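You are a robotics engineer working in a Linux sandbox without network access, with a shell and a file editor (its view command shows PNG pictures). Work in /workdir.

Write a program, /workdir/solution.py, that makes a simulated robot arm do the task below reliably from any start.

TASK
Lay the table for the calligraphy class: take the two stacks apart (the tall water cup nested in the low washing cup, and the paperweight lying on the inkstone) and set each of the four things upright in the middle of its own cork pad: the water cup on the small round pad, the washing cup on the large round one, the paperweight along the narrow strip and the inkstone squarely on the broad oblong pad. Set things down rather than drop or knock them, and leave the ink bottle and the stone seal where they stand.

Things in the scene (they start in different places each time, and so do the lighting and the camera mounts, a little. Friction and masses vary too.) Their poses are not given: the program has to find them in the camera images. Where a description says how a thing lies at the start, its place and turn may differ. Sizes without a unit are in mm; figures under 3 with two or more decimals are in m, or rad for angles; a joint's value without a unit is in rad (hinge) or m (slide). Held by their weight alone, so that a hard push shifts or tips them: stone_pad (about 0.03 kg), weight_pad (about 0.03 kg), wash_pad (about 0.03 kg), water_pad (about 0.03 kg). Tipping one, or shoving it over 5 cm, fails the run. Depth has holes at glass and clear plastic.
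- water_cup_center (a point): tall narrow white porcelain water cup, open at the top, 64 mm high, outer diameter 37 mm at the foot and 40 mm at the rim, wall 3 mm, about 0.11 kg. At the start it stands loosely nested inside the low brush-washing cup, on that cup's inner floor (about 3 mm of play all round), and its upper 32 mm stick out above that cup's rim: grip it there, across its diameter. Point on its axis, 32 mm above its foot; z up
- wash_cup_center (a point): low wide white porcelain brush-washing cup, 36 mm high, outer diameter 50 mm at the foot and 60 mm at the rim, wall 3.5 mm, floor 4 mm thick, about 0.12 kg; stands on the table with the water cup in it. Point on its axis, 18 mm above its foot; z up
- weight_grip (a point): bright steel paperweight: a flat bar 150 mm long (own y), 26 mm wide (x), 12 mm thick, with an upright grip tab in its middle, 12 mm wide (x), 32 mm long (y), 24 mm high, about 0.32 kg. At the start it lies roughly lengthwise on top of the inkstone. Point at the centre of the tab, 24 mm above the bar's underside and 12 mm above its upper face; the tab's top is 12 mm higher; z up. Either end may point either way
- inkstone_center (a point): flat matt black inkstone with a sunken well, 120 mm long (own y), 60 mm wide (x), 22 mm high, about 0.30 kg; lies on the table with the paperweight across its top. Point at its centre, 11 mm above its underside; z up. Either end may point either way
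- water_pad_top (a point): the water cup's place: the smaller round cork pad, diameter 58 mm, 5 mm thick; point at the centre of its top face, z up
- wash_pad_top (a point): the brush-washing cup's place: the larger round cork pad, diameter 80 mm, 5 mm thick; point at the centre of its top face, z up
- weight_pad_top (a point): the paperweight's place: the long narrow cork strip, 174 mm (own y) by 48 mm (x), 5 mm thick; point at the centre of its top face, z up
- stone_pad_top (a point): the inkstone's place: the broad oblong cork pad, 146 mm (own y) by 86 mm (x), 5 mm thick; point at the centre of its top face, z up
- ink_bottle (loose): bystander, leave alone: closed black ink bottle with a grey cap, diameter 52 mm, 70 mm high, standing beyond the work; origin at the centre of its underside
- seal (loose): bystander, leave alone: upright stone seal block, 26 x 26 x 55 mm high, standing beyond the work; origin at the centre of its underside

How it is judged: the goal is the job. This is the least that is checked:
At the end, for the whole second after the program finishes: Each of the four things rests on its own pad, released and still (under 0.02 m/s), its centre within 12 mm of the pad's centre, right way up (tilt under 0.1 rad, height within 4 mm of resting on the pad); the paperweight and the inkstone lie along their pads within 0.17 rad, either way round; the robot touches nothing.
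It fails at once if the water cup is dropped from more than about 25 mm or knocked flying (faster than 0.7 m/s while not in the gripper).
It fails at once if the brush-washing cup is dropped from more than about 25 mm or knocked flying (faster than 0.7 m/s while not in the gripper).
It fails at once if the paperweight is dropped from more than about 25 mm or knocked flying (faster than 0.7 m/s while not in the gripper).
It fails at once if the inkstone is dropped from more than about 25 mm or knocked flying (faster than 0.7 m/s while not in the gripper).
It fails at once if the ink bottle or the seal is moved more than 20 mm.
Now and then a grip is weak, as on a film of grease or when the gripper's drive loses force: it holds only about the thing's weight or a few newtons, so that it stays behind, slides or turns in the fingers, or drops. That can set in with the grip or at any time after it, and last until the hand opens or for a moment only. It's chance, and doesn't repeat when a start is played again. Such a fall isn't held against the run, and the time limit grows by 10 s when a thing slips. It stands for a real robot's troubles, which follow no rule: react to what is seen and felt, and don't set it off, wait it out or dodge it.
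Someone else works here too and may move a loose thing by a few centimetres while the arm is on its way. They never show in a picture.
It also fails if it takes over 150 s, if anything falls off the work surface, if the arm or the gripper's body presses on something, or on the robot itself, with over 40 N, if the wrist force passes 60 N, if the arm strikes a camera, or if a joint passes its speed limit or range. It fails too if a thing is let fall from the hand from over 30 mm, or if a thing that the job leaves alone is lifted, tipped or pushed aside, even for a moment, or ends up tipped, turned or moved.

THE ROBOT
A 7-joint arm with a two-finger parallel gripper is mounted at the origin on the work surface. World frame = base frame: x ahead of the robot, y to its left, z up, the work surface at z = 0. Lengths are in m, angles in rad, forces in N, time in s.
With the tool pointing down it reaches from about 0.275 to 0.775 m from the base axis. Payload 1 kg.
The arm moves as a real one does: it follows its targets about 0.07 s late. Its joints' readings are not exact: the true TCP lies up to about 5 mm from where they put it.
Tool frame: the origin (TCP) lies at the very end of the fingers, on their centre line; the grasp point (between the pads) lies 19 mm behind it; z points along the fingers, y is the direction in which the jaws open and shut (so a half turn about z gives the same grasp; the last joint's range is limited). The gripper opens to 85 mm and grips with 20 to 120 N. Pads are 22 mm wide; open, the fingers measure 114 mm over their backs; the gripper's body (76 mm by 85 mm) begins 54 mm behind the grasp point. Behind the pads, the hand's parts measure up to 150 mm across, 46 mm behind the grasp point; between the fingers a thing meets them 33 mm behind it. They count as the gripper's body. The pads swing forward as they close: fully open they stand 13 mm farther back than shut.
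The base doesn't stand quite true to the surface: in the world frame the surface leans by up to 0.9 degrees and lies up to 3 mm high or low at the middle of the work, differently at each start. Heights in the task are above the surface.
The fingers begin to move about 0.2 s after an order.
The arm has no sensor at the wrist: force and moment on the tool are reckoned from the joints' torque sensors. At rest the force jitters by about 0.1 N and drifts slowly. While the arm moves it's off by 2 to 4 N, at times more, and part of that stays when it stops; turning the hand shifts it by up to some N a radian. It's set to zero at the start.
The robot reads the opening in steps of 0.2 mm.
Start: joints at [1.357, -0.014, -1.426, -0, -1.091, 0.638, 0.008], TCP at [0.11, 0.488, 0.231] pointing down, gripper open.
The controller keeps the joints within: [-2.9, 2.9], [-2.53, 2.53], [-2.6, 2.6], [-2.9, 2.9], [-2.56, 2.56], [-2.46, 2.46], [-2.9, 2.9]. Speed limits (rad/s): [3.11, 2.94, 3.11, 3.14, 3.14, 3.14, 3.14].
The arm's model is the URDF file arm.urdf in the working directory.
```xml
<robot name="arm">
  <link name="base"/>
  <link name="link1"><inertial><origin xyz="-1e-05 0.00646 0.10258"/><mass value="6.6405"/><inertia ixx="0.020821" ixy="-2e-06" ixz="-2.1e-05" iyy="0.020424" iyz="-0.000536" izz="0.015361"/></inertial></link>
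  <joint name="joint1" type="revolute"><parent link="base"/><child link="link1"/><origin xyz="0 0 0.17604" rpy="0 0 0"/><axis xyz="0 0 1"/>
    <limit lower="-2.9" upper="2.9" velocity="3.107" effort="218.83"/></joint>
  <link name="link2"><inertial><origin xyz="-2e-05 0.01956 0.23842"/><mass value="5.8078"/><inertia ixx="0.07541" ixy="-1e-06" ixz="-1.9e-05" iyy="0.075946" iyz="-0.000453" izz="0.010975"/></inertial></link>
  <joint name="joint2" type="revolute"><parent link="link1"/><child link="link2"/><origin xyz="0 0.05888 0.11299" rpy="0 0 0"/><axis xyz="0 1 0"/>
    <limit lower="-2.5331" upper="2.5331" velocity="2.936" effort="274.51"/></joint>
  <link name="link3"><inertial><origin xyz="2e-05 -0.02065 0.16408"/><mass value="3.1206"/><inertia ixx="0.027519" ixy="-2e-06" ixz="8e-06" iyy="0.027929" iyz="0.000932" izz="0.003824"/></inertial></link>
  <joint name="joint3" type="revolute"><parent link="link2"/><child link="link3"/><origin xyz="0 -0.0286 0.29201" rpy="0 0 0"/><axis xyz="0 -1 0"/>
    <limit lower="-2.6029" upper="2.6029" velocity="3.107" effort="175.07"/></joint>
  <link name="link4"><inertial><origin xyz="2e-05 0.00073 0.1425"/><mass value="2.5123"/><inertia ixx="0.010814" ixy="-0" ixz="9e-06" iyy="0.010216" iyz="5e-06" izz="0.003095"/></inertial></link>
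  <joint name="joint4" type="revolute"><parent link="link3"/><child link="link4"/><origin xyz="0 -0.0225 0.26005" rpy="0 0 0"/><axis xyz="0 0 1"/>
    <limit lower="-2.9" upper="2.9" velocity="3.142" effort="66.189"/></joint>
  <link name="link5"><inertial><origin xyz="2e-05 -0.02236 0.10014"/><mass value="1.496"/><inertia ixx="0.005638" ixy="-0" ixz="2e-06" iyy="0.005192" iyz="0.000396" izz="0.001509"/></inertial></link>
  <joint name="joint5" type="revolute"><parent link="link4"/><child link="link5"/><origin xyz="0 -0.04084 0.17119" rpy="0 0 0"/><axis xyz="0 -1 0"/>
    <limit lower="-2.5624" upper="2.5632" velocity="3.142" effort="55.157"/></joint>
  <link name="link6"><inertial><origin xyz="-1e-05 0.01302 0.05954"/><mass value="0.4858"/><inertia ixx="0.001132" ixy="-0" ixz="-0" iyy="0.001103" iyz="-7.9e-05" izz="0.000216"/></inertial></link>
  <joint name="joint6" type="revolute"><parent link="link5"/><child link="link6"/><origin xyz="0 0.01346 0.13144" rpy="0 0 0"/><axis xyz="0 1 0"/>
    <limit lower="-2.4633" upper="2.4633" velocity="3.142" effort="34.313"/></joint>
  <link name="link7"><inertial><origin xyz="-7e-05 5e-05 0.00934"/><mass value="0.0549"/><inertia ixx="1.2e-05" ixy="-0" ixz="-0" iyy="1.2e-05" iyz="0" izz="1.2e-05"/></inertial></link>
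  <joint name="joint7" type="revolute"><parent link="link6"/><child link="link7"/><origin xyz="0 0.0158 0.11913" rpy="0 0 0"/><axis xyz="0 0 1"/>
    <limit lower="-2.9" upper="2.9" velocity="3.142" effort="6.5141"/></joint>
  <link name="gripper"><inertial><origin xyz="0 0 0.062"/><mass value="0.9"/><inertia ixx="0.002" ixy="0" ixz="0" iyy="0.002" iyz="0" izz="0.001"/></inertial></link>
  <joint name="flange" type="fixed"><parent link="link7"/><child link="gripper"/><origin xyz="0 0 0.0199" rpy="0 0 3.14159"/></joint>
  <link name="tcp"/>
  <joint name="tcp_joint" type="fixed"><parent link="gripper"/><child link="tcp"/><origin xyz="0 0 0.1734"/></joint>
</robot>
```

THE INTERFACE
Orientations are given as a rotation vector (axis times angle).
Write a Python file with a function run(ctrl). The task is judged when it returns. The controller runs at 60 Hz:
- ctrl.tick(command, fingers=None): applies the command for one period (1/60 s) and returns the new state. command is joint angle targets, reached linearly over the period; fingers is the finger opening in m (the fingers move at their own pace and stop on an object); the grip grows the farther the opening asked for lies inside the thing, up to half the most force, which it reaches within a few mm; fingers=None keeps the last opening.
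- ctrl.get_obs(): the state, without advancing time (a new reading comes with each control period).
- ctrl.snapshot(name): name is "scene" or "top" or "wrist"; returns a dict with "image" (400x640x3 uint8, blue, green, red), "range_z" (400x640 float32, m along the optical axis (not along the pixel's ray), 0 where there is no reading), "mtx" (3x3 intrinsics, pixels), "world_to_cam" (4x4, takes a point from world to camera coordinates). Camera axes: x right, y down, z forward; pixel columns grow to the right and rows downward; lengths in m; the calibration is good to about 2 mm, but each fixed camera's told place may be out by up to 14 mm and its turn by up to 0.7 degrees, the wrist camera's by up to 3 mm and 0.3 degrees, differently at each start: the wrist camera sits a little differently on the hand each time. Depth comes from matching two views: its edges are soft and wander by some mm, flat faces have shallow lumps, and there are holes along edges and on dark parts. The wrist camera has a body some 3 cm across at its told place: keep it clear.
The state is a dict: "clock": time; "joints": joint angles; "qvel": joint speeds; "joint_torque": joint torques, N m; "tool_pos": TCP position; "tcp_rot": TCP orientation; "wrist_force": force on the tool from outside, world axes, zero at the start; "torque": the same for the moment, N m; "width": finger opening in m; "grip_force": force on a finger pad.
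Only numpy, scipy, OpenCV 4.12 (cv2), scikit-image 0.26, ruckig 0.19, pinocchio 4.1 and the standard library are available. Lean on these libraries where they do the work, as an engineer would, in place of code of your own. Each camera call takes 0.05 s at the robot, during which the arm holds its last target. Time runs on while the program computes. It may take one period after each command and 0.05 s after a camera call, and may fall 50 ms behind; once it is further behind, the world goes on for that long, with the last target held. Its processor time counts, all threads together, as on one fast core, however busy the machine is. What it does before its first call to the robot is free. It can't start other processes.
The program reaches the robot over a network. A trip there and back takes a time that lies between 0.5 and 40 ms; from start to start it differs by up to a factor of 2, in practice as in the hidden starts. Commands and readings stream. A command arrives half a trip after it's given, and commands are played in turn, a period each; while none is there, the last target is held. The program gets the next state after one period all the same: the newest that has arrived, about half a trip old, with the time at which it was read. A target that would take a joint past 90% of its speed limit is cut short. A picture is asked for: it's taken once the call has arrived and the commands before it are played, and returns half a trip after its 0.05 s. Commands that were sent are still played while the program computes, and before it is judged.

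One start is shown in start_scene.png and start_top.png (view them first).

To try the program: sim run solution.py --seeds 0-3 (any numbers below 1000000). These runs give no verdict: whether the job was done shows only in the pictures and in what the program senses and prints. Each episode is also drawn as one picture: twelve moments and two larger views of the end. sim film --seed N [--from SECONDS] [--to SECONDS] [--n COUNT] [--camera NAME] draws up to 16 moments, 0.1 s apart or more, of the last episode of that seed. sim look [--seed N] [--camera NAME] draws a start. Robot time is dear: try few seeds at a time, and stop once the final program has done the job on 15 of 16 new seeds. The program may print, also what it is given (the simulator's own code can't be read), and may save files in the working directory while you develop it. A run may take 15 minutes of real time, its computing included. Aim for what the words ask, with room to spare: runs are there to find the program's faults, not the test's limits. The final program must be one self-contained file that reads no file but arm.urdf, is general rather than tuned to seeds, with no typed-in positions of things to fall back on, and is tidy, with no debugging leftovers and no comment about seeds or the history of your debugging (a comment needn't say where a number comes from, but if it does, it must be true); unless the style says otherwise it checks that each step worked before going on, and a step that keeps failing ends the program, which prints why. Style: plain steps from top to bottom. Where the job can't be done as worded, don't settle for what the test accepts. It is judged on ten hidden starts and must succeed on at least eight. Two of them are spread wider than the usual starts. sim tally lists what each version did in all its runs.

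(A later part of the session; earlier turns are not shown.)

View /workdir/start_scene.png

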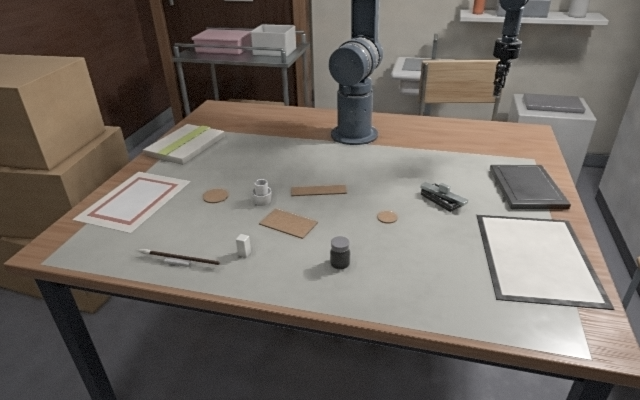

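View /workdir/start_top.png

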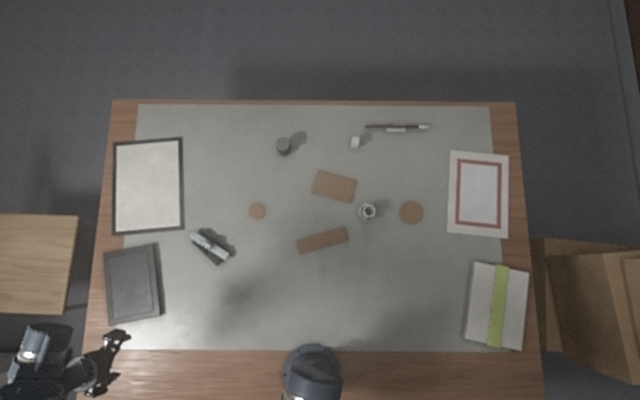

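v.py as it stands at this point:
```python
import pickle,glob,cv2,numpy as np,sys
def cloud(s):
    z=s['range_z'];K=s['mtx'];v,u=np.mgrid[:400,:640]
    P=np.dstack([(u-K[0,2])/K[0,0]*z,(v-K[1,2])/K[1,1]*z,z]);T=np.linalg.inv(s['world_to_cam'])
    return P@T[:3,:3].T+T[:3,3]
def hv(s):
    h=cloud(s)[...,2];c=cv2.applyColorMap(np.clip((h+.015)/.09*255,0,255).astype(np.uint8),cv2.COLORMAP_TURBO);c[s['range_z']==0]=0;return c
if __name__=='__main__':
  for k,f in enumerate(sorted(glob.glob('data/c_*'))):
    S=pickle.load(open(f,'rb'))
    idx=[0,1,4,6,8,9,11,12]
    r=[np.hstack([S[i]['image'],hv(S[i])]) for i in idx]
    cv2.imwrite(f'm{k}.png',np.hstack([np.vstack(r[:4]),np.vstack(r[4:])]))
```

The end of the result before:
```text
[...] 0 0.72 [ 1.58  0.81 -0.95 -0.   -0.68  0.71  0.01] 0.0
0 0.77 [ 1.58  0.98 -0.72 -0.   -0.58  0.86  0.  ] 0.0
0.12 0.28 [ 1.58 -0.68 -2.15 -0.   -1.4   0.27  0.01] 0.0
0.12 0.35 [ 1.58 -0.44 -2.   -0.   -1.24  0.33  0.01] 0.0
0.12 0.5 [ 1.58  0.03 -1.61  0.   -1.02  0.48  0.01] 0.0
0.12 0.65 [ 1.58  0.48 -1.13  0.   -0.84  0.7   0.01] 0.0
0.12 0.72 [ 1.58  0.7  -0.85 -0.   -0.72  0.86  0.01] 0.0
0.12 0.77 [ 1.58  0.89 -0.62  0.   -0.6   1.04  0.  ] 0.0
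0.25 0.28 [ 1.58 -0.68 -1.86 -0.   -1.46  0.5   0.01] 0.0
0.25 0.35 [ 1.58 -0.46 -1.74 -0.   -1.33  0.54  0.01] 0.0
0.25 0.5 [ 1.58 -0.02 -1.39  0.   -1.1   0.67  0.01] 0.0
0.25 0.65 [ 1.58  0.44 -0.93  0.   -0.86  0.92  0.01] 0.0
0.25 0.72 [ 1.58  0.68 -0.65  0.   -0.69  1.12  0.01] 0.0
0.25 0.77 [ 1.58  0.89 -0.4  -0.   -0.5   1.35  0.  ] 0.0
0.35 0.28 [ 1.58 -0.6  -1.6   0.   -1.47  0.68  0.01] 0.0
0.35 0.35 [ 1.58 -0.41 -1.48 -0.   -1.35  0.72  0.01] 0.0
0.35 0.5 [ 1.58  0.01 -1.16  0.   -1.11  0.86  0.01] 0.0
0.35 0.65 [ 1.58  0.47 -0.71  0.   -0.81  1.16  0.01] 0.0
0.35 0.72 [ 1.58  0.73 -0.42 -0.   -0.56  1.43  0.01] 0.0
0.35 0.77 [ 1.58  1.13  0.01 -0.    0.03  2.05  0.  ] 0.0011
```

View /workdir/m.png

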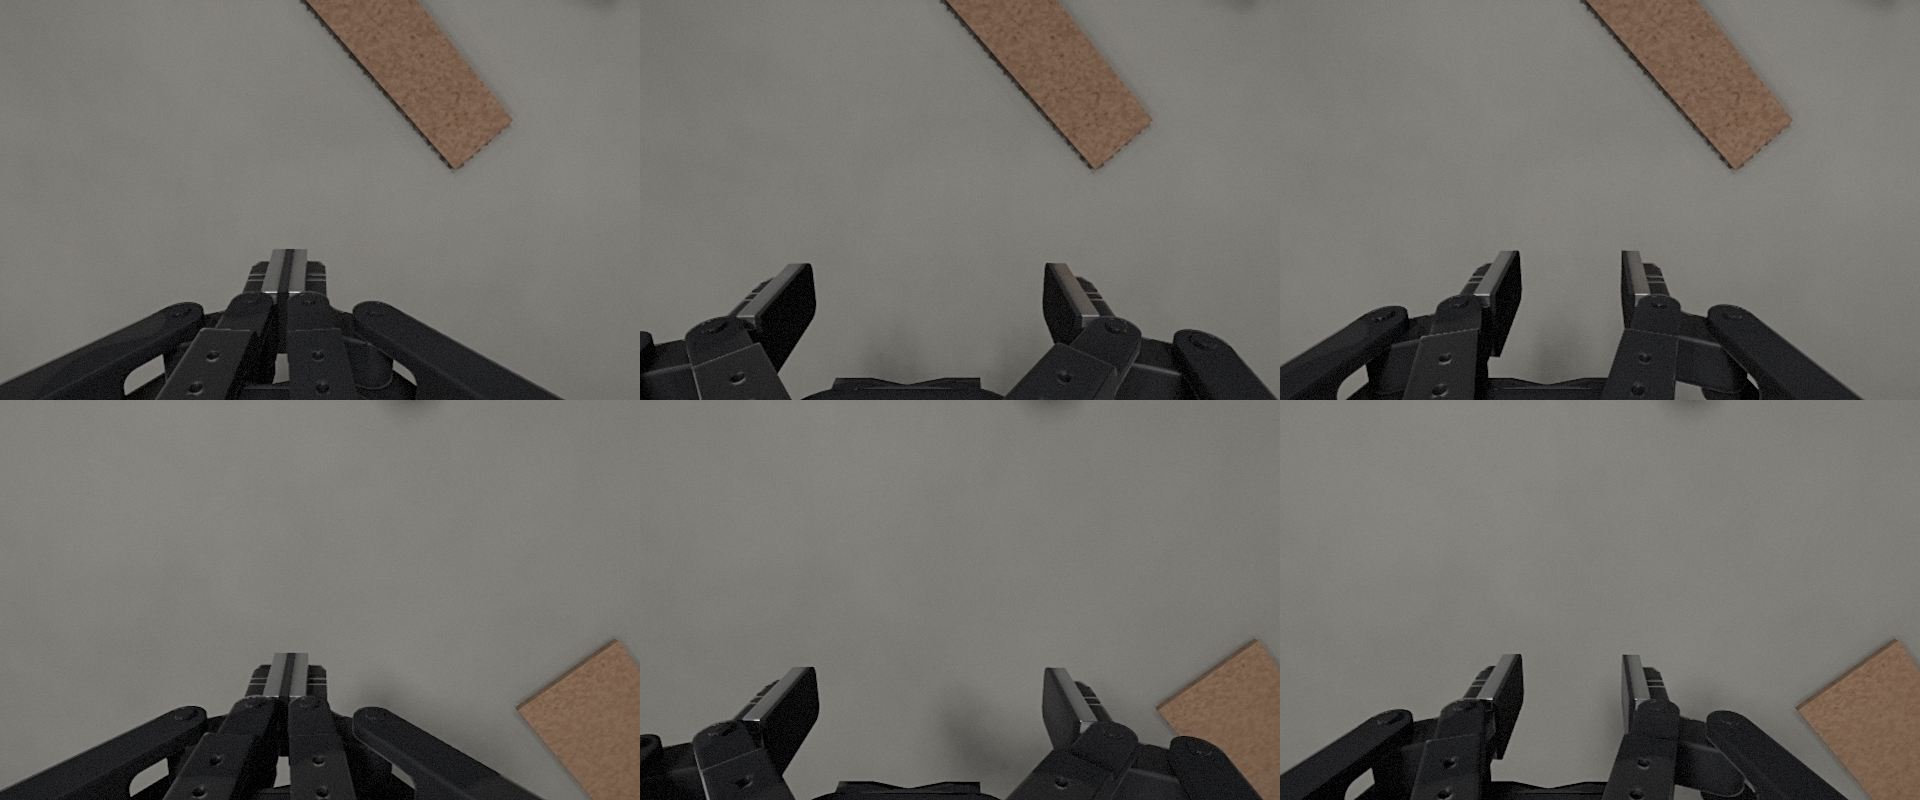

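```bash
cd /workdir; cat > solution.py <<'E'
"""Lay the calligraphy table: unstack four things and set each on its own cork pad.

The top camera only says where to look. Everything is measured with the wrist camera: a thing
just before it is gripped, its pad just before it is set down, and both again afterwards.
"""
from dataclasses import dataclass

import cv2
import numpy as np
import pinocchio as pin
from ruckig import InputParameter, Ruckig, Trajectory
from scipy import ndimage
from scipy.optimize import least_squares
from scipy.spatial.transform import Rotation

DT = 1 / 60
OPEN = 0.085            # widest opening of the fingers
REACH = (0.29, 0.765)   # distances from the base axis that the tool is kept within
MAX_TWIST = 2.6         # largest turn of the hand away from the radial direction
SURVEY_HEIGHT = 0.25    # TCP height for a wide look
HOVER_HEIGHT = 0.125    # TCP height for a close look and for travel with an empty hand
CLEARANCE = 0.016       # kept between a carried thing and whatever it passes over
PAD_THICKNESS = 0.005
MAX_OFFSET = 0.005      # a thing farther than this from its pad's centre is set down again
MAX_SKEW = 0.06         # likewise for its turn
MAX_TRIES = 5


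class Failure(Exception):
    """The job can't go on."""


class Retry(Exception):
    """A step went wrong in a way that another try can mend."""


@dataclass(frozen=True)
class Shape:
    """Outline seen from above: a disc if length and width are equal, else a rectangle."""
    length: float
    width: float

    @property
    def round(self):
        return self.length == self.width

    def distance(self, points, xy, yaw):
        """Signed distance of points from the outline, negative inside."""
        local = (points - xy) @ turn(yaw)
        if self.round:
            return np.linalg.norm(local, axis=-1) - self.width / 2
        excess = np.abs(local) - (self.length / 2, self.width / 2)
        return np.linalg.norm(np.maximum(excess, 0), axis=-1) + np.minimum(excess.max(axis=-1), 0)

    def fit(self, points, tolerance=0.007):
        """Centre and yaw of the points' bounding box if it has this shape's size, else None."""
        if len(points) < 20:
            return None
        centre, (a, b), degrees = cv2.minAreaRect((points[:, :2] * 1000).astype(np.float32))
        size = np.array([max(a, b), min(a, b)]) / 1000
        if np.abs(size - (self.length, self.width)).max() > tolerance:
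            return None
        return np.array(centre) / 1000, np.radians(degrees if a >= b else degrees + 90)


@dataclass(frozen=True)
class Thing:
    name: str
    shape: Shape
    height: float       # of its highest part
    edge_height: float  # of the upper edge of its outline
    grip_width: float
    grip_height: float  # of the TCP above its underside while it is held
    pad: Shape


WEIGHT = Thing("paperweight", Shape(0.150, 0.026), 0.036, 0.012, 0.012, 0.016, Shape(0.174, 0.048))
STONE = Thing("inkstone", Shape(0.120, 0.060), 0.022, 0.022, 0.060, 0.001, Shape(0.146, 0.086))
WATER = Thing("water cup", Shape(0.040, 0.040), 0.064, 0.064, 0.040, 0.041, Shape(0.058, 0.058))
WASH = Thing("washing cup", Shape(0.060, 0.060), 0.036, 0.036, 0.060, 0.010, Shape(0.080, 0.080))
THINGS = (WEIGHT, STONE, WATER, WASH)
TAB = Shape(0.032, 0.012)


@dataclass
class Place:
    """Where a thing's underside or a pad's top face is."""
    xy: np.ndarray
    yaw: float
    ground: float  # world z of the table there
    level: float   # height above the table

    @property
    def z(self):
        return self.ground + self.level


def turn(angle):
    return np.array([[np.cos(angle), -np.sin(angle)], [np.sin(angle), np.cos(angle)]])


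def bearing(xy):
    return np.arctan2(xy[1], xy[0])


def half_turns(angle):
    """The angle brought into -pi/2..pi/2 by half turns."""
    return (angle + np.pi / 2) % np.pi - np.pi / 2


def within_reach(xy):
    radius = np.linalg.norm(xy)
    return xy * np.clip(radius, *REACH) / radius


def arc(start, end, bow=0.0):
    """Poses (x, y, z, yaw) from start to end around the base, bowed outward by bow."""
    s = np.linspace(0, 1, 80)
    radius = np.interp(s, (0, 1), (np.hypot(*start[:2]), np.hypot(*end[:2]))) + bow * np.sin(np.pi * s)
    angle = np.interp(s, (0, 1), (bearing(start), bearing(end)))
    poses = np.linspace(start, end, len(s))
    poses[:, 0], poses[:, 1] = radius * np.cos(angle), radius * np.sin(angle)
    return poses


# ---------------------------------------------------------------- motion

class Arm:
    """Moves the tool, pointing at the table, along paths of poses (x, y, z, yaw)."""

    def __init__(self, ctrl):
        self.ctrl = ctrl
        self.model = pin.buildModelFromUrdf("arm.urdf")
        self.data = self.model.createData()
        self.tcp = self.model.getFrameId("tcp")
        self.obs = ctrl.get_obs()
        self.q = np.array(self.obs["joints"])
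        self.posture = self.q.copy()
        rotation = Rotation.from_rotvec(self.obs["tcp_rot"]).as_matrix()
        self.pose = np.r_[self.obs["tool_pos"], bearing(rotation[:, 0])]
        self.lean = np.zeros(3)        # of the tool, as a rotation vector
        self.table_lean = np.zeros(3)  # the tool takes this on during its next move
        self.opening = OPEN

    def solve(self, pose, lean):
        """Joint angles for a pose near the present one, drawn towards the starting posture."""
        goal = pin.exp3(lean) @ pin.rpy.rpyToMatrix(np.pi, 0, pose[3])
        q = self.q.copy()
        pull = 0.1 * (self.posture - q) * (0, 1, 1, 1, 1, 1, 0)
        for _ in range(3):
            jacobian = pin.computeFrameJacobian(self.model, self.data, q, self.tcp, pin.LOCAL_WORLD_ALIGNED)
            now = pin.updateFramePlacement(self.model, self.data, self.tcp)
            error = np.r_[pose[:3] - now.translation, pin.log3(goal @ now.rotation.T)]
            q += pull + np.linalg.lstsq(jacobian, error - jacobian @ pull, rcond=None)[0]
            pull = np.zeros(7)
        return q

    def wait(self, seconds):
        """Hold still; returns the mean force on the tool over the last few periods."""
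        forces = []
        for _ in range(round(seconds / DT)):
            self.obs = self.ctrl.tick(self.q, self.opening)
            forces.append(self.obs["wrist_force"])
        return np.mean(forces[-4:], axis=0)

    def follow(self, poses, speed, accel, stop=None):
        """Run along a path. Returns False if stop(obs) ended the move early."""
        steps = np.diff(poses, axis=0) * (1, 1, 1, 0.25)
        along = np.r_[0, np.cumsum(np.linalg.norm(steps, axis=1) + 1e-9)]
        tilt = self.table_lean - self.lean
        length = max(along[-1], 0.25 * np.linalg.norm(tilt), 1e-4)
        limits, profile = InputParameter(1), Trajectory(1)
        limits.target_position = [length]
        limits.max_velocity, limits.max_acceleration, limits.max_jerk = [speed], [accel], [8 * accel]
        Ruckig(1).calculate(limits, profile)
        first_lean = self.lean
        for t in np.arange(DT, profile.duration + DT, DT):
            share = profile.at_time(min(t, profile.duration))[0][0] / length
            self.pose = np.array([np.interp(share * along[-1], along, column) for column in poses.T])
            self.lean = first_lean + share * tilt
            self.q = self.solve(self.pose, self.lean)
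            self.obs = self.ctrl.tick(self.q, self.opening)
            if stop and stop(self.obs):
                return False
        return True

    def line(self, pose, speed=0.25, accel=1.0, stop=None):
        return self.follow(np.array([self.pose, pose]), speed, accel, stop)

    def to_height(self, z, speed=0.25, accel=1.0, stop=None):
        return self.line(np.r_[self.pose[:2], z, self.pose[3]], speed, accel, stop)

    def travel(self, xy, z, yaw):
        """Move the empty hand, above everything on the table."""
        if self.pose[2] < HOVER_HEIGHT - 0.02:
            self.to_height(HOVER_HEIGHT)
        self.follow(arc(self.pose, np.r_[within_reach(xy), z, yaw]), 0.5, 1.5)

    def press_down(self, z, speed, force):
        """Descend to z unless something pushes back with this force. Returns True if it did."""
        rest = self.wait(0.15)[2]
        touched = not self.to_height(z, speed, 0.5, lambda obs: obs["wrist_force"][2] - rest > force)
        if touched:
            self.to_height(self.obs["tool_pos"][2], 0.1, 3.0)
        return touched

    def fingers(self, opening, speed=0.08):
        """Move the fingers gently and wait until they have followed."""
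        periods = int(abs(opening - self.opening) / speed / DT) + 2
        for self.opening in np.linspace(self.opening, opening, periods):
            self.wait(DT)
        self.wait(0.35)


# ---------------------------------------------------------------- seeing

class View:
    """One picture as world points, with their heights above the table."""

    def __init__(self, shot):
        depth, k = shot["range_z"], shot["mtx"]
        rows, cols = np.indices(depth.shape)
        rays = np.dstack([(cols - k[0, 2]) / k[0, 0], (rows - k[1, 2]) / k[1, 1], np.ones(depth.shape)])
        to_world = np.linalg.inv(shot["world_to_cam"])
        self.points = (rays * depth[..., None]) @ to_world[:3, :3].T + to_world[:3, 3]
        self.valid = depth > 0
        self.hidden = np.ones(depth.shape, bool)
        self.hidden[2:-2, 2:-2] = False
        blue, green, red = cv2.split(cv2.blur(shot["image"].astype(np.float32), (3, 3)))
        self.brown = (red - blue > 0.1 * (red + green + blue)) & (red > green) & (red > 20)
        self.plane = self.fit_table()
        self.height = self.points[..., 2] - self.ground(self.points[..., :2])

    def fit_table(self):
        points = self.points[::5, ::5][(self.valid & ~self.brown)[::5, ::5]]
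        points = points[np.abs(points[:, 2]) < 0.04]
        if len(points) < 200:
            raise Failure("the camera doesn't see the table")
        design = np.c_[points[:, :2], np.ones(len(points))]
        plane = np.array([0, 0, np.median(points[:, 2])])
        for band in (0.012, 0.006, 0.004, 0.002, 0.002):
            near = np.abs(design @ plane - points[:, 2]) < band
            plane = np.linalg.lstsq(design[near], points[near, 2], rcond=None)[0]
        return plane

    def ground(self, xy):
        return xy @ self.plane[:2] + self.plane[2]

    @property
    def seen(self):
        return self.valid & ~self.hidden

    def blobs(self, mask, least=40):
        """World points and heights of each patch of the mask that lies wholly in view."""
        mask = mask & self.valid
        joined = cv2.dilate(mask.astype(np.uint8), np.ones((3, 3), np.uint8))
        count, labels, stats, _ = cv2.connectedComponentsWithStats(joined)
        cut = set(np.unique(labels[self.hidden]))
        for label in range(1, count):
            if label not in cut and stats[label, cv2.CC_STAT_AREA] >= least:
                inside = (labels == label) & mask
                yield self.points[inside], self.height[inside]

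    def spots(self):
        """Centres of the small patches in reach that are cork-coloured or stand out of the table."""
        spots = []
        for mask in (self.brown & (np.abs(self.height) < 0.015), self.height > 0.016):
            for points, _ in self.blobs(mask):
                centre = np.median(points[:, :2], axis=0)
                small = np.ptp(points[:, :2], axis=0).max() < 0.25
                if small and np.linalg.norm(centre - within_reach(centre)) < 0.04:
                    spots.append(centre)
        return spots


class WristView(View):
    """A picture from the wrist camera, with the hand and its load masked out."""

    def __init__(self, shot, obs, camera_error, load_depth):
        rotation = Rotation.from_rotvec(obs["tcp_rot"]).as_matrix()
        shift = np.eye(4)
        shift[:3, 3] = rotation @ camera_error
        super().__init__({**shot, "world_to_cam": shot["world_to_cam"] @ shift})
        self.in_tool = (self.points - obs["tool_pos"]) @ rotation
        hand = self.valid & (self.in_tool[..., 2] < load_depth + 0.004)
        self.hidden |= cv2.dilate(hand.astype(np.uint8), np.ones((11, 11), np.uint8)) > 0

    def camera_error(self):
        """How far the open fingers seem to be from where they are, in the tool frame."""
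        points = self.in_tool[self.valid]
        tips = points[(np.abs(points[:, 2] + 0.028) < 0.007) & (np.abs(np.abs(points[:, 1]) - 0.046) < 0.012)]
        front = np.percentile(tips[:, 0], 85)
        tips = tips[tips[:, 0] > front - 0.004]
        inner = np.percentile(tips[tips[:, 1] > 0, 1], 5) + np.percentile(tips[tips[:, 1] < 0, 1], 95)
        return np.clip([front - 0.011, inner / 2, 0], -0.004, 0.004)

    def find(self, thing):
        """The place of an upright thing that lies wholly in view with nothing on it, or None."""
        for support in (0, STONE.height) if thing is WEIGHT else (0,):
            for points, heights in self.blobs(self.height > support + thing.height - 0.008):
                top = np.percentile(heights, 95)
                summit = points[heights > top - 0.006]
                fit = (TAB if thing is WEIGHT else thing.shape).fit(summit)
                if fit is None or not -0.005 < top - thing.height - support < 0.012:
                    continue
                if thing is WEIGHT:
                    fit = self.find_bar(*fit, top - thing.height + thing.edge_height)
                elif thing.shape.round and np.mean(thing.shape.distance(summit[:, :2], *fit) < -0.008) > 0.1:
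                    continue  # not hollow
                if fit is not None:
                    top = np.median(heights[heights > top - 0.003])
                    return Place(*fit, self.ground(fit[0]), top - thing.height)
        return None

    def find_bar(self, tab_xy, tab_yaw, height):
        """Centre and yaw of the paperweight's bar, given its tab."""
        points = self.points[self.seen & (np.abs(self.height - height) < 0.005)][:, :2]
        points = points[WEIGHT.shape.distance(points, tab_xy, tab_yaw) < 0.010]
        return WEIGHT.shape.fit(points[TAB.distance(points, tab_xy, tab_yaw) > 0.015])

    def find_pad(self, shape):
        """The place of a bare pad that lies wholly in view, or None."""
        for points, heights in self.blobs(self.brown & (self.height < 0.010), least=400):
            fit = shape.fit(points)
            if fit is not None and np.median(heights) > PAD_THICKNESS / 2:
                return Place(*fit, self.ground(fit[0]), PAD_THICKNESS)
        return None

    def track_pad(self, shape, last):
        """The place of a partly covered pad: its outline must hold the cork and leave out bare table."""
        low = self.seen & (self.height < 0.009)
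        low &= shape.distance(self.points[..., :2], last.xy, last.yaw) < 0.07
        cork = np.zeros_like(low)
        _, labels = cv2.connectedComponents((low & self.brown).astype(np.uint8))
        overlap = shape.distance(self.points[..., :2], last.xy, last.yaw) < 0
        cork = np.isin(labels, np.unique(labels[overlap & (labels > 0)]))
        bare = low & ~self.brown & (self.height < 0.003)

        def sample(mask):
            mask = ndimage.binary_opening(mask, iterations=1)
            rim = mask & ~ndimage.binary_erosion(mask)
            return np.r_[self.points[rim][::3, :2], self.points[::10, ::10][mask[::10, ::10]][:, :2]]

        inside, outside = sample(cork), sample(bare)

        def misfit(change):
            xy, yaw = last.xy + change[:2], last.yaw + change[2]
            return np.r_[np.maximum(shape.distance(inside, xy, yaw) + 0.001, 0),
                         np.maximum(0.001 - shape.distance(outside, xy, yaw), 0),
                         0.1 * change * (1, 1, 0.1)]

        steps = np.linspace(-0.045, 0.045, 7)
        start = min((np.array([x, y, 0]) for x in steps for y in steps), key=lambda c: np.abs(misfit(c)).sum())
        change = least_squares(misfit, start, loss="soft_l1", f_scale=0.002, x_scale=(1, 1, 10), max_nfev=25).x
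        xy = last.xy + change[:2]
        return Place(xy, last.yaw + change[2], self.ground(xy), PAD_THICKNESS)

    def seat(self, thing):
        """How far ahead of and below its proper seat between the fingers a thing's front edge is."""
        points = self.in_tool[self.valid] - (thing.shape.length / 2, 0, thing.grip_height - thing.edge_height)
        x, y, z = points.T
        strip = (np.abs(y) < 0.005) & (x > -0.022) & (x < 0.012) & (np.abs(z) < 0.012)
        if strip.sum() < 20:
            return np.full(2, np.inf)
        top = np.percentile(z[strip], 5)
        edge = strip & (z < top + 0.003)
        return np.array([np.percentile(x[edge], 98), np.median(z[edge])])


class HeightMap:
    """The height of whatever stands on the table, as last seen, on a grid."""
    CELL, HALF = 0.004, 225

    def __init__(self):
        self.grid = np.zeros((2 * self.HALF, 2 * self.HALF))
        self.xy = (np.indices(self.grid.shape).transpose(1, 2, 0) - self.HALF) * self.CELL

    def update(self, view):
        use = (view.seen & (np.abs(view.height) < 0.1))[::2, ::2]
        cells = np.round(view.points[::2, ::2][use][:, :2] / self.CELL).astype(int) + self.HALF
        cells = tuple(np.clip(cells, 0, 2 * self.HALF - 1).T)
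        self.grid[cells] = 0
        np.maximum.at(self.grid, cells, view.height[::2, ::2][use])

    def remove(self, thing, place):
        under = thing.shape.distance(self.xy, place.xy, place.yaw) < 0.006
        self.grid[under] = np.minimum(self.grid[under], place.level)

    def obstacles(self, above):
        tall = self.grid > above
        return self.xy[tall], self.grid[tall]


# ---------------------------------------------------------------- the job

class Job:
    def __init__(self, ctrl):
        self.ctrl = ctrl
        self.arm = Arm(ctrl)
        self.map = HeightMap()
        self.places, self.pads = {}, {}
        self.camera_error = np.zeros(3)
        self.camera_error = self.look().camera_error()

    def look(self, held=None):
        """Take a wrist picture once the arm has settled."""
        self.arm.wait(0.25)
        shot = self.ctrl.snapshot("wrist")
        view = WristView(shot, self.arm.obs, self.camera_error, held.grip_height if held else 0)
        self.arm.table_lean = np.array([view.plane[1], -view.plane[0], 0])
        return view

    def look_at(self, xy, height, yaw):
        """Look down on a point with the hand empty, and note all that is recognised."""
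        self.arm.opening = OPEN
        self.arm.travel(xy - turn(yaw) @ (0.02, 0), height, yaw)
        view = self.look()
        self.map.update(view)
        found = {thing: place for thing in THINGS if (place := view.find(thing))}
        self.places.update(found)
        self.pads.update({thing: pad for thing in THINGS if (pad := view.find_pad(thing.pad))})
        return view, found

    def survey(self, missing):
        """Visit the spots that the top camera shows until missing() names nothing more."""
        top = View(self.ctrl.snapshot("top"))
        if not self.places:
            self.map.update(top)
        spots = top.spots()
        while missing():
            if not spots:
                raise Failure("can't find " + " or ".join(missing()))
            known = [place.xy for place in (*self.places.values(), *self.pads.values())]
            spots.sort(key=lambda xy: (any(np.linalg.norm(xy - other) < 0.04 for other in known),
                                       np.linalg.norm(xy - self.arm.pose[:2])))
            spot = spots.pop(0)
            self.look_at(spot, SURVEY_HEIGHT, bearing(spot))

    def find_everything(self):
        self.survey(lambda: [f"the {t.name}'s pad" for t in THINGS if t not in self.pads]
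                    + [f"the {t.name}" for t in (WEIGHT, WATER) if t not in self.places])
        self.places.setdefault(STONE, self.places[WEIGHT])
        self.places.setdefault(WASH, self.places[WATER])

    def hand_yaw(self, thing, place, near):
        """A yaw close to near that fits the thing and leaves the fingers room beside it."""
        radial = bearing(place.xy)
        if not thing.shape.round:
            yaws = radial + half_turns(place.yaw - radial) + np.pi * np.array([-1, 0, 1])
            return min(yaws[np.abs(yaws - radial) < MAX_TWIST], key=lambda yaw: abs(yaw - near))
        xy, _ = self.map.obstacles(place.level + thing.grip_height)
        xy = xy[np.abs(thing.shape.distance(xy, place.xy, 0) - 0.06) < 0.05]
        fingers = Shape(0.036, 0.130)

        def merit(yaw):
            return fingers.distance(xy, place.xy, yaw).min(initial=0.02) - 0.002 * abs(yaw - near)

        return max(radial + np.radians(np.arange(-90, 91, 10)), key=merit)

    def locate(self, thing):
        """Bring the hand over a thing, turned to grip it, and measure it from there."""
        for _ in range(4):
            last = self.places[thing]
            yaw = self.hand_yaw(thing, last, bearing(last.xy))
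            view, found = self.look_at(last.xy, HOVER_HEIGHT, yaw)
            if thing in found:
                place = found[thing]
                turned = 0 if thing.shape.round else abs(half_turns(place.yaw - yaw))
                if np.linalg.norm(place.xy - last.xy) < 0.02 and turned < 0.4:
                    return view, place
            elif thing not in self.look_at(last.xy, SURVEY_HEIGHT, bearing(last.xy))[1]:
                self.search(thing)
        raise Failure(f"can't get a steady measurement of the {thing.name}")

    def search(self, thing):
        """Look for a thing that is no longer where it was, starting with the arm out of the way."""
        del self.places[thing]
        aside = np.copysign(np.pi / 2, bearing(self.arm.pose))
        self.arm.travel(turn(aside) @ (0.45, 0), SURVEY_HEIGHT, aside)
        self.survey(lambda: [] if thing in self.places else [f"the {thing.name} standing upright"])

    def on_pad(self, thing, view, place):
        pad = self.pads[thing]
        if np.linalg.norm(place.xy - pad.xy) > 0.06:
            return False
        pad = self.pads[thing] = view.track_pad(thing.pad, pad)
        offset = np.linalg.norm(place.xy - pad.xy)
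        skew = 0 if thing.shape.round else abs(half_turns(place.yaw - pad.yaw))
        print(f"{thing.name}: {offset * 1000:.1f} mm and {skew:.3f} rad off its pad's centre, "
              f"{place.level * 1000:.1f} mm above the table")
        return offset < MAX_OFFSET and skew < MAX_SKEW and abs(place.level - PAD_THICKNESS) < 0.003

    def grip(self, thing, place):
        """Close the fingers on a thing; returns its seat between them."""
        arm = self.arm
        yaw = self.hand_yaw(thing, place, arm.pose[3])
        arm.opening = min(thing.grip_width + 0.03, OPEN)
        arm.line(np.r_[place.xy, place.z + thing.height + 0.012, yaw])
        if arm.press_down(place.z + thing.grip_height, 0.05, 7.0):
            raise Retry("the fingers met something on the way down")
        if np.abs(self.look().seat(thing)).max() > 0.006:
            raise Retry("it is no longer between the fingers")
        arm.fingers(max(thing.grip_width - 0.010, 0))
        seat = self.look().seat(thing)
        if abs(arm.obs["width"] - thing.grip_width) > 0.005 or np.abs(seat).max() > 0.006:
            self.release(thing)
            raise Retry("the fingers didn't close on it properly")
        return seat

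    def slipped(self, thing, view, seat):
        return np.abs(view.seat(thing) - seat).max() > 0.003

    def route(self, thing, goal, ground):
        """A path to goal that goes round other things where it can and is no higher than it must be."""
        xy, heights = self.map.obstacles(0.010)
        fingers = Shape(0.036, thing.grip_width + 0.06)
        routes = []
        for bow in (0, -0.04, 0.04, -0.08, 0.08, -0.13, 0.13):
            poses = arc(self.arm.pose, goal, bow)
            radii = np.hypot(*poses[:, :2].T)
            if bow and not (REACH[0] < radii.min() and radii.max() < REACH[1]):
                continue
            along = np.r_[0, np.cumsum(np.linalg.norm(np.diff(poses[:, :2], axis=0), axis=1))]
            near = np.linalg.norm(xy[:, None] - poses[::8, :2], axis=2).min(axis=1) < 0.16
            points, tops = xy[near], heights[near]
            floor = np.array([max(
                tops[thing.shape.distance(points, pose[:2], pose[3]) < 0.012].max(initial=PAD_THICKNESS),
                tops[fingers.distance(points, pose[:2], pose[3]) < 0.008].max(initial=0) - thing.grip_height)
                for pose in poses])
            ramps = (floor - np.maximum(np.abs(along[:, None] - along) - 0.008, 0)).max(axis=1)
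            poses[:, 2] = (np.linspace(*ground, len(poses)) + CLEARANCE + thing.grip_height
                           + ndimage.gaussian_filter1d(ramps, 1.5, mode="nearest"))
            routes.append((along[-1] + 150 * np.trapezoid(floor - PAD_THICKNESS, along), poses))
        return min(routes, key=lambda route: route[0])[1]

    def carry(self, thing, place, seat):
        """Lift a gripped thing and bring it over the middle of its pad."""
        arm = self.arm
        width = arm.obs["width"]

        def lost(obs):
            return obs["width"] < width - 0.003

        self.map.remove(thing, place)
        arm.to_height(arm.pose[2] + 0.010, 0.06, 0.5)
        if self.slipped(thing, self.look(thing), seat):
            self.set_down(thing, place.z, careful=True)
            raise Retry("it slipped as it was lifted")
        ground = place.ground
        for _ in range(5):
            pad = self.pads[thing]
            near = arm.pose[3] - bearing(arm.pose) + bearing(pad.xy)
            goal = np.r_[pad.xy - turn(near) @ (0, 0), 0, self.hand_yaw(thing, pad, near)]
            poses = self.route(thing, goal, (ground, pad.ground))
            if not (arm.to_height(poses[0, 2], 0.12, 0.6, lost) and arm.follow(poses, 0.2, 0.6, lost)):
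                self.places[thing] = Place(arm.pose[:2], arm.pose[3], ground, 0)
                self.release(thing)
                raise Retry("it fell out of the fingers")
            view = self.look(thing)
            self.pads[thing] = view.track_pad(thing.pad, pad)
            ground = self.pads[thing].ground
            if np.linalg.norm(self.pads[thing].xy - pad.xy) < 0.008 or self.slipped(thing, view, seat):
                return view
        return view

    def set_down(self, thing, z, careful):
        """Lower a held thing until it is felt to stand on the surface at z, and let go."""
        arm = self.arm
        rest = z + thing.grip_height
        if careful or not arm.press_down(rest + 0.004, 0.04, 7.0):
            arm.press_down(rest - 0.003, 0.006, 3.0)
        self.release(thing)

    def release(self, thing):
        self.arm.fingers(min(thing.grip_width + 0.024, OPEN))
        self.arm.to_height(HOVER_HEIGHT)

    def move_to_pad(self, thing, place):
        arm = self.arm
        seat = self.grip(thing, place)
        view = self.carry(thing, place, seat)
        pad = self.pads[thing]
        slipped = self.slipped(thing, view, seat)
        yaw = arm.pose[3] + (0 if thing.shape.round else half_turns(pad.yaw - arm.pose[3]))
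        arm.line(np.r_[pad.xy, arm.pose[2], yaw], 0.1, 0.5)
        self.places[thing] = pad
        self.set_down(thing, pad.z, careful=slipped)

    def lay(self, thing):
        """See to it that a thing stands in the middle of its pad. Returns True if it had to be moved."""
        for tries in range(MAX_TRIES + 1):
            view, place = self.locate(thing)
            if self.on_pad(thing, view, place):
                return tries > 0
            if tries < MAX_TRIES:
                try:
                    self.move_to_pad(thing, place)
                except Retry as reason:
                    print(f"{thing.name}: {reason}; trying again")
        raise Failure(f"the {thing.name} is not on its pad after {MAX_TRIES} tries")


def run(ctrl):
    try:
        job = Job(ctrl)
        job.find_everything()
        for thing in THINGS:
            job.lay(thing)
        for thing in reversed(THINGS[:-1]):
            job.lay(thing)
        print("All four things stand on their pads.")
    except Failure as reason:
        print(f"Stopped: {reason}.")
E
cat > devtail.py <<'E'

_run=run
def run(ctrl):
    import pickle,time,builtins,traceback
    S=[];L=[]
    class W:
        def get_obs(s): return ctrl.get_obs()
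        def tick(s,q,f=None):
            o=ctrl.tick(q,f);s.o=o;L.append([o['clock'],*o['tool_pos'],*o['wrist_force'],o['width'],o['grip_force'],f,*o['torque'],*q]);return o
        def snapshot(s,n):
            x=ctrl.snapshot(n);S.append({**x,'obs':ctrl.get_obs(),'name':n});return x
    g=globals();g['print']=lambda *a:builtins.print('%.1f'%ctrl.get_obs()['clock'],*a)
    _seat=WristView.seat
    def seat(s,t):
        r=_seat(s,t);S[-1].setdefault('seat',[]).append(r);return r
    WristView.seat=seat
    try:_run(W())
    except Exception: builtins.print(traceback.format_exc())
    n='data/r_%d.pkl'%(time.time()*1000%1e9);builtins.print(n,'seats',[np.round(s['seat'][0]*1000,1).tolist() for s in S if 'seat' in s])
    pickle.dump((S,np.array(L)),open(n,'wb'))
E
cat > t.py <<'E'
from v import *
import solution as s,time
np.set_printoptions(precision=1,suppress=True,linewidth=150)
for f in sorted(glob.glob('data/c_*')):
    S=pickle.load(open(f,'rb'))
    print(np.array(s.View(S[0]).spots())*1000)
    e=s.WristView(S[2],S[2]['obs'],np.zeros(3),0).camera_error();print('err',e*1000)
    for i,x in enumerate(S[3:13]):
        t=time.time();V=s.WristView(x,x['obs'],e,0)
        for th in s.THINGS:
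            for n,p in((th.name,V.find(th)),(th.name+' pad',V.find_pad(th.pad))):
                if p:
                    print(i,n,p.xy*1000,round(p.yaw,3),round(p.level*1000,1))
                    if 'pad' in n:
                        t1=time.time();q=V.track_pad(th.pad,s.Place(p.xy+[.02,-.02],p.yaw+.1,0,0));print('    track',q.xy*1000,round(q.yaw,3),time.time()-t1)
        print(i,round(time.time()-t,2),V.camera_error()*1000)
E
python3 t.py
```

```text
[[ 691.2  -32.5]
 [ 573.6    6.3]
 [ 511.3  262.4]
 [ 372.8 -346.5]
 [ 752.8  136. ]
 [ 630.9  222.7]
 [ 574.3 -153.8]]
err [-0.8  0.1  0. ]
0 0.06 [0.1 0.2 0. ]
1 paperweight pad [513.8 276.3] 1.36 5.0
    track [513.8 275.8] 1.361 0.18293023109436035
1 washing cup pad [574.   17.6] 1.872 5.0
    track [574.2  17.6] 1.972 0.06486964225769043
1 0.43 [0.1 0.  0. ]
2 0.16 [ 0.  -0.1  0. ]
3 inkstone pad [ 376.  -335.8] 1.617 5.0
    track [ 376.4 -335.5] 1.618 0.10622811317443848
3 water cup [ 576.7 -140.3] 0.826 1.8
3 washing cup pad [577.   14.4] 1.264 5.0
    track [577.4  15. ] 1.364 0.0594792366027832
3 0.25 [ 0. -0.  0.]
4 0.04 [ 0. -0.  0.]
5 inkstone pad [ 375.7 -338.5] 1.613 5.0
    track [ 376.2 -338. ] 1.614 0.12376523017883301
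5 0.19 [ 0.  -0.2  0. ]
6 0.04 [0. 0. 0.]
7 0.04 [-0. -0.  0.]
8 washing cup pad [574.2  17.2] 2.937 5.0
    track [574.   16.8] 3.037 0.04889488220214844
8 0.1 [-0.1 -0.1  0. ]
9 0.03 [ 0.2 -0.   0. ]
[[ 666.3  290.9]
 [ 622.3  -64. ]
 [ 449.5    6.2]
 [ 472.7 -363.4]
 [ 764.7 -115.3]
 [ 573.2  337.6]
 [ 566.6 -236.4]]
err [-3.5  0.3  0. ]
0 inkstone pad [439.5   5. ] 1.318 5.0
    track [439.6   5.9] 1.32 0.09875869750976562
0 0.16 [0.2 0.1 0. ]
1 washing cup pad [614.2 -65.1] 1.868 5.0
    track [613.8 -65.1] 1.968 0.07253694534301758
1 0.16 [0. 0. 0.]
2 inkstone pad [442.2   3.9] 1.316 5.0
    track [442.    4.2] 1.319 0.10257339477539062
2 0.16 [0.1 0.  0. ]
3 paperweight [ 557.9 -233. ] 1.927 21.5
3 water cup pad [ 465.8 -368.1] 1.275 5.0
    track [ 465.7 -368.5] 1.375 0.04787492752075195
3 washing cup pad [616.9 -67.1] 1.146 5.0
    track [616.9 -66.8] 1.246 0.042838096618652344
3 0.15 [0. 0. 0.]
4 0.04 [ 0.  -0.1  0. ]
5 0.07 [ 0.1 -0.1  0. ]
6 0.04 [ 0. -0.  0.]
7 inkstone pad [440.8   4.6] 1.316 5.0
    track [441.3   5.1] 1.318 0.11422467231750488
7 0.17 [0.1 0.  0. ]
8 0.1 [ 0.1 -0.   0. ]
9 0.04 [0.1 0.  0. ]
```

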